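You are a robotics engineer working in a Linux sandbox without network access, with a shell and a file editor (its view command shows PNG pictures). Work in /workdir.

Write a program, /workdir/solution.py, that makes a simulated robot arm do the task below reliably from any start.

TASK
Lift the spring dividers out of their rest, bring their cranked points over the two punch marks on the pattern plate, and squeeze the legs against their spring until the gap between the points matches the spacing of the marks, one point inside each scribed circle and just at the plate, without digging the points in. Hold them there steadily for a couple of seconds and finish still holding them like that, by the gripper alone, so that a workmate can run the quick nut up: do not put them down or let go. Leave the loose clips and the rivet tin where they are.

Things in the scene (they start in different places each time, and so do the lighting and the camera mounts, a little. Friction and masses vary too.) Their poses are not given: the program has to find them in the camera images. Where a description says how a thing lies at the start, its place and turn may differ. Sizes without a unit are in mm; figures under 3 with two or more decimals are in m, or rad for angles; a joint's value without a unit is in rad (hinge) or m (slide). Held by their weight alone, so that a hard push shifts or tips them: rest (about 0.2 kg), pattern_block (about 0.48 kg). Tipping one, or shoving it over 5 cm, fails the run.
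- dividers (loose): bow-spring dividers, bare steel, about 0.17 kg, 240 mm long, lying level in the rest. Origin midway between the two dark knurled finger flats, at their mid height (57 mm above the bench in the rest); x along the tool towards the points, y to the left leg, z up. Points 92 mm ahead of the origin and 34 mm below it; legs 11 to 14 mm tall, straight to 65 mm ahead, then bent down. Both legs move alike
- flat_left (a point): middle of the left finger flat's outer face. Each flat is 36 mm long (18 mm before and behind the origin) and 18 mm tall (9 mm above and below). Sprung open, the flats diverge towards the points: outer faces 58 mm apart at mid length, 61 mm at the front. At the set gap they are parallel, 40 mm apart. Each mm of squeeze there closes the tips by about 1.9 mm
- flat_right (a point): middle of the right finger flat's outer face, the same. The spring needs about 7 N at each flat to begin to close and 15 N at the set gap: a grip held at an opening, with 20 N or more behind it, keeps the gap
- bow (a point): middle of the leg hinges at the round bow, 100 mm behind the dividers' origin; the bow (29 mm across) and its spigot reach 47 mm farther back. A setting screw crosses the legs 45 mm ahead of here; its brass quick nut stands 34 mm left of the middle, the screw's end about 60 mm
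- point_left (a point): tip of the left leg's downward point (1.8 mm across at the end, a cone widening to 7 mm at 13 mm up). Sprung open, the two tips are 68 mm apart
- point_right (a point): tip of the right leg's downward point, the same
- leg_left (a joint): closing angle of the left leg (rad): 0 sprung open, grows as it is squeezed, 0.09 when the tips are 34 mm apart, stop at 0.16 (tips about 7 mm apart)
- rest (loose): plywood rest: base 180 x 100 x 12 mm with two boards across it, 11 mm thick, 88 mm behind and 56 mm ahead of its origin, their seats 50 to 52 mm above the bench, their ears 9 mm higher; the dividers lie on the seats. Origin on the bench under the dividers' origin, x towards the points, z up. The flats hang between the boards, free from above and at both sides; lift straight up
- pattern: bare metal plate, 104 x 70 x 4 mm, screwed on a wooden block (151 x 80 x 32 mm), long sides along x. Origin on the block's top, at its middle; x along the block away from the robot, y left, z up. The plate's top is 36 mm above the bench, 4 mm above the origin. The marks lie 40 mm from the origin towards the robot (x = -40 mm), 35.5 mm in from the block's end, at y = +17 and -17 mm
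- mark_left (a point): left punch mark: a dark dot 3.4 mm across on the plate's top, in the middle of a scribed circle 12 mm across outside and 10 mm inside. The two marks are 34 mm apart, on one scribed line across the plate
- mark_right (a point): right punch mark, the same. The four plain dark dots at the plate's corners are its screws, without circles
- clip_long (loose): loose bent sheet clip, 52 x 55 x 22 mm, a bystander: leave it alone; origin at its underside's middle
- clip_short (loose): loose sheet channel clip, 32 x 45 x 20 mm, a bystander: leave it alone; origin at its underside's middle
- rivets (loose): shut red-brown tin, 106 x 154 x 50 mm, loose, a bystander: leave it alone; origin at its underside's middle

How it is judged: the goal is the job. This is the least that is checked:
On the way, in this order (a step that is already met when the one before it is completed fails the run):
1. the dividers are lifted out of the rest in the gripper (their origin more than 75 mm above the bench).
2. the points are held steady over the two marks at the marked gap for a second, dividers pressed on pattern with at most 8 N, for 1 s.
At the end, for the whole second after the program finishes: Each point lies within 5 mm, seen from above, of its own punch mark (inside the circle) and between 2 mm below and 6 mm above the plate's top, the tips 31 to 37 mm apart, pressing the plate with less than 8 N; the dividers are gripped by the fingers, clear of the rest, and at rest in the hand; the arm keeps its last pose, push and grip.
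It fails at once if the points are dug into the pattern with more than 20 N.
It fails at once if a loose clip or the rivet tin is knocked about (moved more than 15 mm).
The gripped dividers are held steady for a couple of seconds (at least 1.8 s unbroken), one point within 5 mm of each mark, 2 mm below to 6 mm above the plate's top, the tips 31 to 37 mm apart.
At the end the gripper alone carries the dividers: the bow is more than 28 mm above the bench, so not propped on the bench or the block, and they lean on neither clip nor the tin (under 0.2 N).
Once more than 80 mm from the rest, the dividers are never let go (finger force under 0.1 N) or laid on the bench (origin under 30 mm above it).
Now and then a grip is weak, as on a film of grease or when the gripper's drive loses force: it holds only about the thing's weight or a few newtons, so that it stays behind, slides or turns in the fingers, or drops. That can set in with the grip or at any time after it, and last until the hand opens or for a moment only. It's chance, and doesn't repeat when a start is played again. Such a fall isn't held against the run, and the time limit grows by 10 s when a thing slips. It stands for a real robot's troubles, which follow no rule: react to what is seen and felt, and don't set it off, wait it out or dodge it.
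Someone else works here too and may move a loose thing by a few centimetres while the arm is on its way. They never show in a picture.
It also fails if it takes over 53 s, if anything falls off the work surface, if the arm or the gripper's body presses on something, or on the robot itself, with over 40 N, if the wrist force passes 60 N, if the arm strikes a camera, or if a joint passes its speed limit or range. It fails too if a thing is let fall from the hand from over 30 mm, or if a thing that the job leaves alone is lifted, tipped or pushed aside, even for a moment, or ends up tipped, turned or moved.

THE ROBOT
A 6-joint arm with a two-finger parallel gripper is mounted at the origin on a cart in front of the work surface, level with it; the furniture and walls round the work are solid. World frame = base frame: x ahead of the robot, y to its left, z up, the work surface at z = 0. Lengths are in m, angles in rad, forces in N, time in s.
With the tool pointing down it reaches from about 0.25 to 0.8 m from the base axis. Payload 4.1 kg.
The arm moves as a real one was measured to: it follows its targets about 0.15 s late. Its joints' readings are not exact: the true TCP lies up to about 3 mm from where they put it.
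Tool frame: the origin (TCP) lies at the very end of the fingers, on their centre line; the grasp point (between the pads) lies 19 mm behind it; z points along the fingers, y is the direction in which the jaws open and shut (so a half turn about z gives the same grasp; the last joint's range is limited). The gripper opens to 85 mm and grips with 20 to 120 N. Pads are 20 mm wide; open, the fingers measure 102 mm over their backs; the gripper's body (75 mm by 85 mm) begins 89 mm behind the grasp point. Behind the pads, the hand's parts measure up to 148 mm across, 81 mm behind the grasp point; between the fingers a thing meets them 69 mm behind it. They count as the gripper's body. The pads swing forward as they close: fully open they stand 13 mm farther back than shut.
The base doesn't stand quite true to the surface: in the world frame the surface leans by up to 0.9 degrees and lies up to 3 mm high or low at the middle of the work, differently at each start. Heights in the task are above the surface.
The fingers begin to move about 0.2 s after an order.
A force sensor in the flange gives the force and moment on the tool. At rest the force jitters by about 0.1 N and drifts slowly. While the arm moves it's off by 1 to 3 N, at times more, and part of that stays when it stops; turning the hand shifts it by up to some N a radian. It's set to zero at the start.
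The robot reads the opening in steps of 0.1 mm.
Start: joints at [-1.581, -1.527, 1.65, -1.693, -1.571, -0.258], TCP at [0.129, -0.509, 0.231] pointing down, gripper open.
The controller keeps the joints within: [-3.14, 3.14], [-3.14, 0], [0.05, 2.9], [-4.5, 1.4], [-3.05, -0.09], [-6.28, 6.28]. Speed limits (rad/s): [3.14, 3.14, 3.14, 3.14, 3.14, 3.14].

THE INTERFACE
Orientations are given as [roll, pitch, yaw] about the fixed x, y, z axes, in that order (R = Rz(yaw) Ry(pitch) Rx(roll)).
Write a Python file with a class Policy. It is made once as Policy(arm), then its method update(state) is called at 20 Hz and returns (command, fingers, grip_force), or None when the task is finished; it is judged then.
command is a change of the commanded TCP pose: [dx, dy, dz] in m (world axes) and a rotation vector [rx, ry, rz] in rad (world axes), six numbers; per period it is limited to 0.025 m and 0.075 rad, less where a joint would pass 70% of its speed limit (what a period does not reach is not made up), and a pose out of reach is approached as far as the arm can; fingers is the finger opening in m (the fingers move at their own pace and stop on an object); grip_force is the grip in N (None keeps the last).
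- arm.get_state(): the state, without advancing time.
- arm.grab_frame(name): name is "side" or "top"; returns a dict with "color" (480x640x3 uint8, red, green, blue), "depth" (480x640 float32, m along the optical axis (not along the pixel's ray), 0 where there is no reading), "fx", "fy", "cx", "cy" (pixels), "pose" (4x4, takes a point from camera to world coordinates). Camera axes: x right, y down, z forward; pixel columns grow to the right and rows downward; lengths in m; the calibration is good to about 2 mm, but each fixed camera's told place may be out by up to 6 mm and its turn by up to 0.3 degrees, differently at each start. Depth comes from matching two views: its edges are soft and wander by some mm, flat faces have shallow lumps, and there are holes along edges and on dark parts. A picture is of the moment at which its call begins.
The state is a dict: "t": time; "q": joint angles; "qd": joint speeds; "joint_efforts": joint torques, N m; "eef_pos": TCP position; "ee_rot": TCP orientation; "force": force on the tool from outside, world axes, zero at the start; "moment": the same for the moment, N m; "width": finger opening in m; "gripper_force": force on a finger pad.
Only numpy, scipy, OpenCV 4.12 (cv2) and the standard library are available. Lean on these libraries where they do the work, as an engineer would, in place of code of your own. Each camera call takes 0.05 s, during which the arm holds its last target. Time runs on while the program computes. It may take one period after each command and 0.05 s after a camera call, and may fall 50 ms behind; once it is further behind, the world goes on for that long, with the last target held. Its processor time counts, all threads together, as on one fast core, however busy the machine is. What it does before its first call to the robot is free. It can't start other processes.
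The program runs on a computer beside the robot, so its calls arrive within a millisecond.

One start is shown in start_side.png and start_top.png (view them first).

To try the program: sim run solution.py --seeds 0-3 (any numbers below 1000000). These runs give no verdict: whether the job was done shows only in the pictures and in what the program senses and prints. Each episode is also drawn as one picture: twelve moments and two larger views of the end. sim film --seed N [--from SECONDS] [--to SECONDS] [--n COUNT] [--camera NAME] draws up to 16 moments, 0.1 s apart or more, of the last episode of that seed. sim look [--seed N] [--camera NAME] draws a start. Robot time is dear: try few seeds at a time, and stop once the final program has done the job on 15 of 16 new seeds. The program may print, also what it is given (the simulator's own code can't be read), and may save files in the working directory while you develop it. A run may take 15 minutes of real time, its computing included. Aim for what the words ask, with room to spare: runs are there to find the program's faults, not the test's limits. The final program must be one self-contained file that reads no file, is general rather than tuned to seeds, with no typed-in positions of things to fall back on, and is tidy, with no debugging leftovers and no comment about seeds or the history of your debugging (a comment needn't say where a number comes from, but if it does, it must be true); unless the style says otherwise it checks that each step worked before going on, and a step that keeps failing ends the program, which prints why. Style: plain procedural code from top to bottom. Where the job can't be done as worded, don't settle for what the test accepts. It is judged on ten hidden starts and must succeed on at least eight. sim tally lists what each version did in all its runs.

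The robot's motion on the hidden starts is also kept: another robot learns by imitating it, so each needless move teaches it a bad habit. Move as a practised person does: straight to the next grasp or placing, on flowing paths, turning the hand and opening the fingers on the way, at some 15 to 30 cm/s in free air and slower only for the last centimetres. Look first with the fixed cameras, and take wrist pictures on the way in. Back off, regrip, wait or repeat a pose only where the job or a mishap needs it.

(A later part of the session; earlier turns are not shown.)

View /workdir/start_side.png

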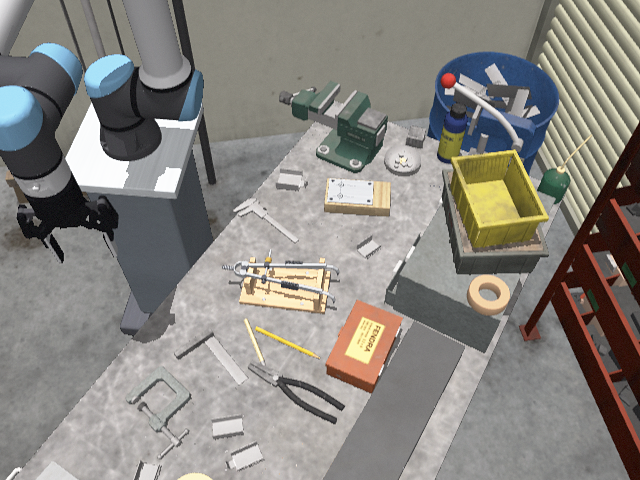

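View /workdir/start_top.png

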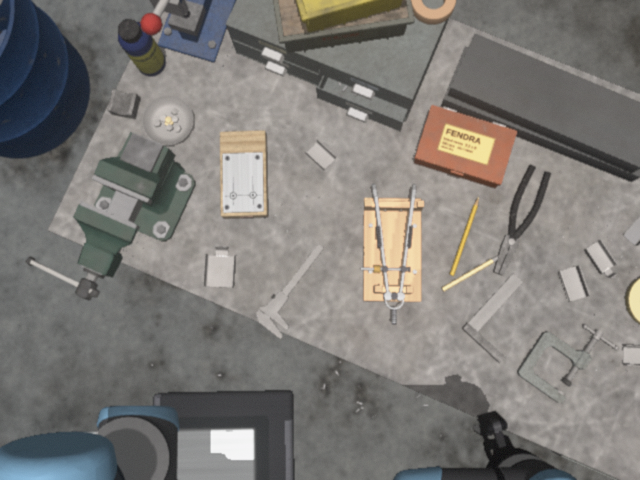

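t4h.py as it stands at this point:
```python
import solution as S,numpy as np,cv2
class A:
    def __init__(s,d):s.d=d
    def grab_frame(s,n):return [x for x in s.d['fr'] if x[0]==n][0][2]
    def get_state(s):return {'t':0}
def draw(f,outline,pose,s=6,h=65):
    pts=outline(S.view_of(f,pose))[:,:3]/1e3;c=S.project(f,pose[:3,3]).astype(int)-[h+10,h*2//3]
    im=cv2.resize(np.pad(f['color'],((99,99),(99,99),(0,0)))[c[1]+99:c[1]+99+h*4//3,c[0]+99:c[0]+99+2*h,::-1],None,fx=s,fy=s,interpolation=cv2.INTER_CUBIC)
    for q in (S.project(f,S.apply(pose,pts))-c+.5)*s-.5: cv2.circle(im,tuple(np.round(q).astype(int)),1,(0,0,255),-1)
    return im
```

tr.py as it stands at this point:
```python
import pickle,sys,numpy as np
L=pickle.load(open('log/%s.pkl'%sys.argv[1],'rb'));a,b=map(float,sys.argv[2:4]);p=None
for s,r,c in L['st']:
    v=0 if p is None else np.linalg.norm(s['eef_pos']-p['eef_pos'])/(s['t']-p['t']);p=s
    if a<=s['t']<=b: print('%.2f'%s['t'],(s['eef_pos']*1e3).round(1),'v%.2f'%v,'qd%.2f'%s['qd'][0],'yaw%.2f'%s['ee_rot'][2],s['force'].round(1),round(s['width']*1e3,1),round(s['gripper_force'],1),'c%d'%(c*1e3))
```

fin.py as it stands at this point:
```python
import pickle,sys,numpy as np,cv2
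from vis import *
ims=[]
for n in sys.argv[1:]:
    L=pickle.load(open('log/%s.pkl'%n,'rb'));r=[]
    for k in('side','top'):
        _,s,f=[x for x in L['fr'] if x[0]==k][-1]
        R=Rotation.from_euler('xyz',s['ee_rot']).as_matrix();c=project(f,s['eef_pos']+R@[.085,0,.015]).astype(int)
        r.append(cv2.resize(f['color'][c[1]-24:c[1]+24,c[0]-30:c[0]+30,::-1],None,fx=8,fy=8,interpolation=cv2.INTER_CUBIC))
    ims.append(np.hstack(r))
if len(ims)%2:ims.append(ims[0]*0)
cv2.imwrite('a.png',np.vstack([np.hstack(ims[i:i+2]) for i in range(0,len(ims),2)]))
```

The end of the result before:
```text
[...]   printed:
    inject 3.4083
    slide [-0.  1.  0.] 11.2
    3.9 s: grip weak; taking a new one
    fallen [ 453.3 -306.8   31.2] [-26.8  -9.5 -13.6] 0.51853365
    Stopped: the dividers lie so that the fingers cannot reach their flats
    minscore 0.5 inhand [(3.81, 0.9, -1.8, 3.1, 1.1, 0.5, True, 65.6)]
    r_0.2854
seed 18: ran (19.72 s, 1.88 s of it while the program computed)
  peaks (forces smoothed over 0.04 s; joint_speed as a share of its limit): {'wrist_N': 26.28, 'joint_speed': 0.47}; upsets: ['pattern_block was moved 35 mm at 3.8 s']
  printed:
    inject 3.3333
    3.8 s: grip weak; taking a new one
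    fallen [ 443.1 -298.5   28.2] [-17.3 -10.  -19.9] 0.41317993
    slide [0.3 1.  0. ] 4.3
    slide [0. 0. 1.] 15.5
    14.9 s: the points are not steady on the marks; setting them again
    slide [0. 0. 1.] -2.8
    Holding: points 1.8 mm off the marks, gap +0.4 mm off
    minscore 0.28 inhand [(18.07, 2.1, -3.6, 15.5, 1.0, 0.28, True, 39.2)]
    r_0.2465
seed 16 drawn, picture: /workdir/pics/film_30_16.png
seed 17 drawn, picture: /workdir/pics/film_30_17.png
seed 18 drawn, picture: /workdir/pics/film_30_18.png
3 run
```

```bash
cd /workdir; cat > t6.py <<'E'
import pickle,glob
from t4h import *
ims=[]
for f in sorted(glob.glob('log/f_*')):
    top,side,b,last,p=pickle.load(open(f,'rb'));print(f,p[:3,3])
    ims.append(np.hstack([cv2.resize(draw(top,S.open_outline,p,4,135),(780,520)),draw(side,S.open_outline,p)[:520]]))
cv2.imwrite('a.png',np.vstack(ims))
for t in pickle.load(open('log/r_0.2465.pkl','rb'))['tr']:print(t)
E
python3 t6.py; python3 tr.py r_0.2465 11 15.2; python3 fin.py r_0.2465 r_0.2698 r_0.2601; cp a.png b.png; python3 t6.py >/dev/null
```

View /workdir/a.png

View /workdir/b.png

```text
log/f_0.4329.pkl [ 0.43164968 -0.24566207  0.02205325]
11.03 [ 442.8 -297.    29.7] v0.03 qd-0.01 yaw-0.35 [ 0.5 -3.   0.4] 85.0 0.0 c2
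11.07 [ 442.9 -297.5   28.4] v0.03 qd-0.02 yaw-0.35 [ 0.6 -3.2  1. ] 85.0 0.0 c2
11.12 [ 443.  -298.1   26.8] v0.03 qd-0.02 yaw-0.35 [ 0.2 -2.9  0.6] 85.0 0.0 c3
11.18 [ 443.1 -298.6   25.1] v0.03 qd-0.02 yaw-0.35 [ 0.1 -3.3  0.9] 85.0 0.0 c1
11.22 [ 443.2 -299.2   23.5] v0.03 qd-0.02 yaw-0.35 [ 0.1 -2.9  1.1] 85.0 0.0 c1
11.28 [ 443.2 -299.8   21.9] v0.03 qd-0.02 yaw-0.35 [ 0.5 -3.   1.1] 85.0 0.0 c1
11.32 [ 443.4 -300.6   20.3] v0.04 qd-0.03 yaw-0.35 [ 0.1 -2.9  1. ] 85.0 0.0 c1
11.38 [ 443.5 -301.5   18.6] v0.04 qd-0.02 yaw-0.35 [-0.2 -3.5  0.6] 85.0 0.0 c1
11.43 [ 443.6 -302.1   17.6] v0.02 qd-0.01 yaw-0.35 [-0.1 -3.1  0.4] 85.0 0.0 c1
11.47 [ 443.6 -302.4   17.1] v0.01 qd-0.01 yaw-0.35 [ 0.2 -2.8  0.4] 79.0 0.0 c1
11.53 [ 443.6 -302.5   17.1] v0.00 qd-0.00 yaw-0.35 [ 0.1 -3.1  0.4] 71.7 0.0 c1
11.57 [ 443.6 -302.5   17.4] v0.01 qd-0.00 yaw-0.35 [-1.3 -5.   3. ] 64.3 1.4 c1
11.62 [ 443.7 -302.4   17.9] v0.01 qd-0.00 yaw-0.35 [-1.5 -3.6  1.4] 60.3 2.4 c0
11.68 [ 443.7 -302.4   18.6] v0.01 qd0.00 yaw-0.35 [-0.8 -3.2  3.4] 57.2 9.2 c1
11.72 [ 443.8 -302.4   19.4] v0.02 qd0.01 yaw-0.35 [-0.4 -2.3  6.1] 54.4 13.7 c1
11.78 [ 444.  -302.4   20.3] v0.02 qd0.01 yaw-0.35 [-0.5 -2.6 10.4] 51.5 15.7 c0
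11.82 [ 444.1 -302.4   21.2] v0.02 qd0.01 yaw-0.35 [-0.9 -2.6 13.6] 48.5 17.9 c2
11.88 [ 444.3 -302.5   22. ] v0.02 qd0.00 yaw-0.35 [-1.7 -1.7 18. ] 45.6 21.0 c1
11.93 [ 444.4 -302.7   22.8] v0.02 qd0.00 yaw-0.35 [-2.3 -1.5 22.6] 42.7 24.5 c1
11.97 [ 444.7 -303.1   23.4] v0.01 qd-0.00 yaw-0.35 [-2.1 -2.9 25.6] 39.8 29.8 c57
12.07 [ 444.6 -302.9   23.7] v0.00 qd-0.00 yaw-0.35 [-3.3 -1.8 24.1] 39.4 25.8 c3
12.12 [ 444.3 -302.5   24.8] v0.02 qd0.00 yaw-0.35 [ 1.3 -4.2  6.3] 39.4 23.2 c2
12.18 [ 443.6 -301.4   27.4] v0.06 qd0.00 yaw-0.35 [ 0.5 -2.7 -3. ] 39.3 18.5 c2
12.22 [ 443.3 -301.    32.6] v0.10 qd0.00 yaw-0.35 [-0.2 -3.1 -2.9] 39.3 17.1 c2
12.28 [ 443.4 -301.    39.9] v0.14 qd-0.00 yaw-0.35 [-0.1 -3.1 -2.6] 39.3 17.2 c1
12.32 [ 443.5 -301.1   48.2] v0.17 qd-0.00 yaw-0.35 [-0.1 -3.1 -2.4] 39.3 17.1 c37
12.43 [ 443.8 -300.6   63.8] v0.16 qd-0.00 yaw-0.35 [-0.5 -2.7 -0.4] 39.2 16.9 c1
12.47 [ 443.9 -297.6   69.7] v0.13 qd-0.01 yaw-0.35 [-1.1 -3.8 -3.2] 39.2 16.9 c1
12.53 [ 444.9 -292.3   76.5] v0.17 qd-0.02 yaw-0.34 [-0.7 -4.  -1.9] 39.2 16.9 c2
12.57 [ 446.2 -285.4   82.3] v0.18 qd-0.02 yaw-0.33 [-0.4 -4.2 -2.1] 39.2 16.9 c2
12.62 [ 447.8 -276.5   86.8] v0.20 qd0.01 yaw-0.33 [-0.2 -4.3 -1. ] 39.2 16.9 c2
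12.68 [ 449.5 -266.1   90. ] v0.22 qd0.06 yaw-0.32 [-0.5 -4.2 -1.3] 39.2 16.9 c39
12.78 [ 452.7 -244.8   94. ] v0.22 qd0.10 yaw-0.30 [ 0.3 -4.  -1.5] 39.2 16.9 c3
12.82 [ 454.2 -234.    94.9] v0.22 qd0.20 yaw-0.29 [ 0.7 -5.8 -2.4] 39.2 16.9 c3
12.88 [ 456.3 -220.5   95.6] v0.27 qd0.29 yaw-0.28 [ 1.8 -5.6 -1.6] 39.2 16.9 c1
12.93 [ 458.4 -206.4   96.2] v0.29 qd0.34 yaw-0.28 [-0.5 -3.2 -2.6] 39.2 16.9 c3
12.97 [ 460.4 -192.6   96.5] v0.28 qd0.38 yaw-0.27 [-0.8 -3.6 -1.3] 39.2 16.9 c3
13.03 [ 462.4 -179.1   96.7] v0.27 qd0.41 yaw-0.27 [-0.8 -2.9 -1.5] 39.2 16.9 c85
13.12 [ 465.6 -155.9   96.9] v0.23 qd0.31 yaw-0.26 [-0.2 -3.1 -1.4] 39.2 16.9 c3
13.18 [ 466.9 -145.9   96.9] v0.20 qd0.42 yaw-0.26 [ 0.7 -4.5 -2. ] 39.2 16.9 c3
13.22 [ 468.6 -134.5   96.5] v0.23 qd0.42 yaw-0.26 [ 1.2 -2.  -1.3] 39.2 16.9 c4
13.28 [ 469.9 -124.3   95.1] v0.21 qd0.36 yaw-0.26 [ 0.6 -2.2 -0.4] 39.2 16.9 c2
13.32 [ 471.  -115.9   92.5] v0.18 qd0.29 yaw-0.26 [ 0.7 -1.9 -0.9] 39.2 16.9 c2
13.38 [ 471.7 -109.1   89.2] v0.15 qd0.24 yaw-0.26 [ 0.3 -2.1 -1.3] 39.2 16.9 c108
13.47 [ 472.6 -100.    82.8] v0.11 qd0.12 yaw-0.26 [ 0.2 -2.2 -1.3] 39.2 16.9 c1
13.53 [473.1 -97.3  79.9] v0.08 qd0.11 yaw-0.26 [ 0.6 -2.9 -1. ] 39.2 16.9 c3
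13.57 [473.5 -95.1  76.8] v0.08 qd0.08 yaw-0.26 [ 0.2 -2.  -1.7] 39.2 16.9 c1
13.62 [473.7 -93.5  74.3] v0.06 qd0.05 yaw-0.26 [-0.  -2.5 -1.5] 39.2 16.9 c2
13.68 [473.9 -92.7  72.6] v0.04 qd0.03 yaw-0.26 [ 0.2 -2.6 -1.4] 39.2 16.9 c1
13.72 [473.9 -92.2  71.4] v0.03 qd0.02 yaw-0.26 [-0.4 -2.9 -1.6] 39.2 16.9 c2
13.78 [474.  -91.9  70.5] v0.02 qd0.01 yaw-0.26 [ 0.1 -2.8 -1.2] 39.2 16.9 c2
13.82 [474.  -91.8  69.9] v0.01 qd0.00 yaw-0.26 [ 0.3 -2.6 -1.4] 39.2 16.9 c2
13.88 [474.  -91.8  69.3] v0.01 qd0.00 yaw-0.26 [ 0.1 -2.9 -1.8] 39.2 16.9 c2
13.93 [474.1 -91.7  68.7] v0.01 qd0.00 yaw-0.26 [ 0.3 -2.6 -1.5] 39.2 16.9 c2
13.97 [474.1 -91.7  68.2] v0.01 qd0.00 yaw-0.26 [ 0.6 -2.4 -1.4] 39.2 16.9 c1
14.03 [474.1 -91.7  67.7] v0.01 qd0.00 yaw-0.26 [ 0.4 -2.7 -1.3] 39.2 16.9 c2
14.07 [474.1 -91.7  67.2] v0.01 qd0.00 yaw-0.26 [ 0.3 -3.  -1.1] 39.2 16.9 c2
14.12 [474.1 -91.7  66.7] v0.01 qd0.00 yaw-0.26 [ 0.4 -3.3 -1. ] 39.2 16.9 c1
14.18 [474.1 -91.7  66.2] v0.01 qd0.00 yaw-0.26 [ 0.1 -3.1 -1.4] 39.2 16.9 c2
14.22 [474.1 -91.7  65.7] v0.01 qd0.00 yaw-0.26 [ 0.4 -3.  -1.6] 39.2 16.9 c0
14.28 [474.1 -91.7  65.2] v0.01 qd0.00 yaw-0.26 [ 0.6 -2.6 -1.2] 39.2 16.9 c2
14.32 [474.1 -91.7  64.7] v0.01 qd-0.00 yaw-0.26 [ 0.2 -2.8 -1.4] 39.2 16.9 c1
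14.38 [474.1 -91.7  64.2] v0.01 qd-0.00 yaw-0.26 [ 0.4 -2.9 -0.9] 39.2 16.9 c1
14.43 [474.1 -91.7  63.7] v0.01 qd0.00 yaw-0.26 [ 0.2 -2.9 -1.3] 39.2 16.9 c2
14.47 [474.1 -91.7  63.2] v0.01 qd-0.00 yaw-0.26 [ 0.4 -2.7 -1.4] 39.2 16.9 c1
14.53 [474.1 -91.7  62.7] v0.01 qd-0.00 yaw-0.26 [ 0.4 -2.8 -1. ] 39.2 16.9 c1
14.57 [474.1 -91.7  62.2] v0.01 qd0.00 yaw-0.26 [ 0.2 -2.6 -1. ] 39.2 16.9 c2
14.62 [474.1 -91.7  61.7] v0.01 qd0.00 yaw-0.26 [-0.2 -2.1 -0.5] 39.2 16.9 c1
14.68 [474.1 -91.7  61.2] v0.01 qd0.00 yaw-0.26 [ 0.3 -2.5 -0.8] 39.2 16.9 c1
14.72 [474.1 -91.7  60.7] v0.01 qd-0.00 yaw-0.26 [ 0.  -3.1 -1.1] 39.2 16.9 c1
14.78 [474.1 -91.7  60.3] v0.01 qd0.00 yaw-0.26 [-0.1 -2.5 -0.5] 39.2 16.9 c1
14.82 [474.2 -91.7  60.1] v0.00 qd0.00 yaw-0.26 [ 0.2 -2.6 -0.5] 39.2 16.9 c1
14.88 [474.2 -91.7  60. ] v0.00 qd-0.00 yaw-0.26 [ 0.1 -2.6 -0. ] 39.2 16.9 c1
14.93 [474.2 -91.7  59.9] v0.00 qd-0.00 yaw-0.26 [ 0.1 -2.6 -0.4] 39.2 16.9 c74
15.03 [474.2 -91.7  59.9] v0.00 qd0.01 yaw-0.26 [ 0.3 -3.  -0.8] 39.2 16.9 c3
15.07 [474.  -91.   60.7] v0.02 qd0.05 yaw-0.26 [ 0.2 -3.7 -1. ] 39.2 16.8 c3
15.12 [473.9 -89.4  62.2] v0.04 qd0.07 yaw-0.26 [ 0.3 -2.9 -0.9] 39.2 16.9 c95
Traceback (most recent call last):
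  File "/workdir/t6.py", line 6, in <module>
    ims.append(np.hstack([cv2.resize(draw(top,S.open_outline,p,4,135),(780,520)),draw(side,S.open_outline,p)[:520]]))
               ~~~~~~~~~^^^^^^^^^^^^^^^^^^^^^^^^^^^^^^^^^^^^^^^^^^^^^^^^^^^^^^^^^^^^^^^^^^^^^^^^^^^^^^^^^^^^^^^^^^^^
ValueError: all the input array dimensions except for the concatenation axis must match exactly, but along dimension 0, the array at index 0 has size 520 and the array at index 1 has size 516
Traceback (most recent call last):
  File "/workdir/t6.py", line 6, in <module>
    ims.append(np.hstack([cv2.resize(draw(top,S.open_outline,p,4,135),(780,520)),draw(side,S.open_outline,p)[:520]]))
               ~~~~~~~~~^^^^^^^^^^^^^^^^^^^^^^^^^^^^^^^^^^^^^^^^^^^^^^^^^^^^^^^^^^^^^^^^^^^^^^^^^^^^^^^^^^^^^^^^^^^^
ValueError: all the input array dimensions except for the concatenation axis must match exactly, but along dimension 0, the array at index 0 has size 520 and the array at index 1 has size 516
```

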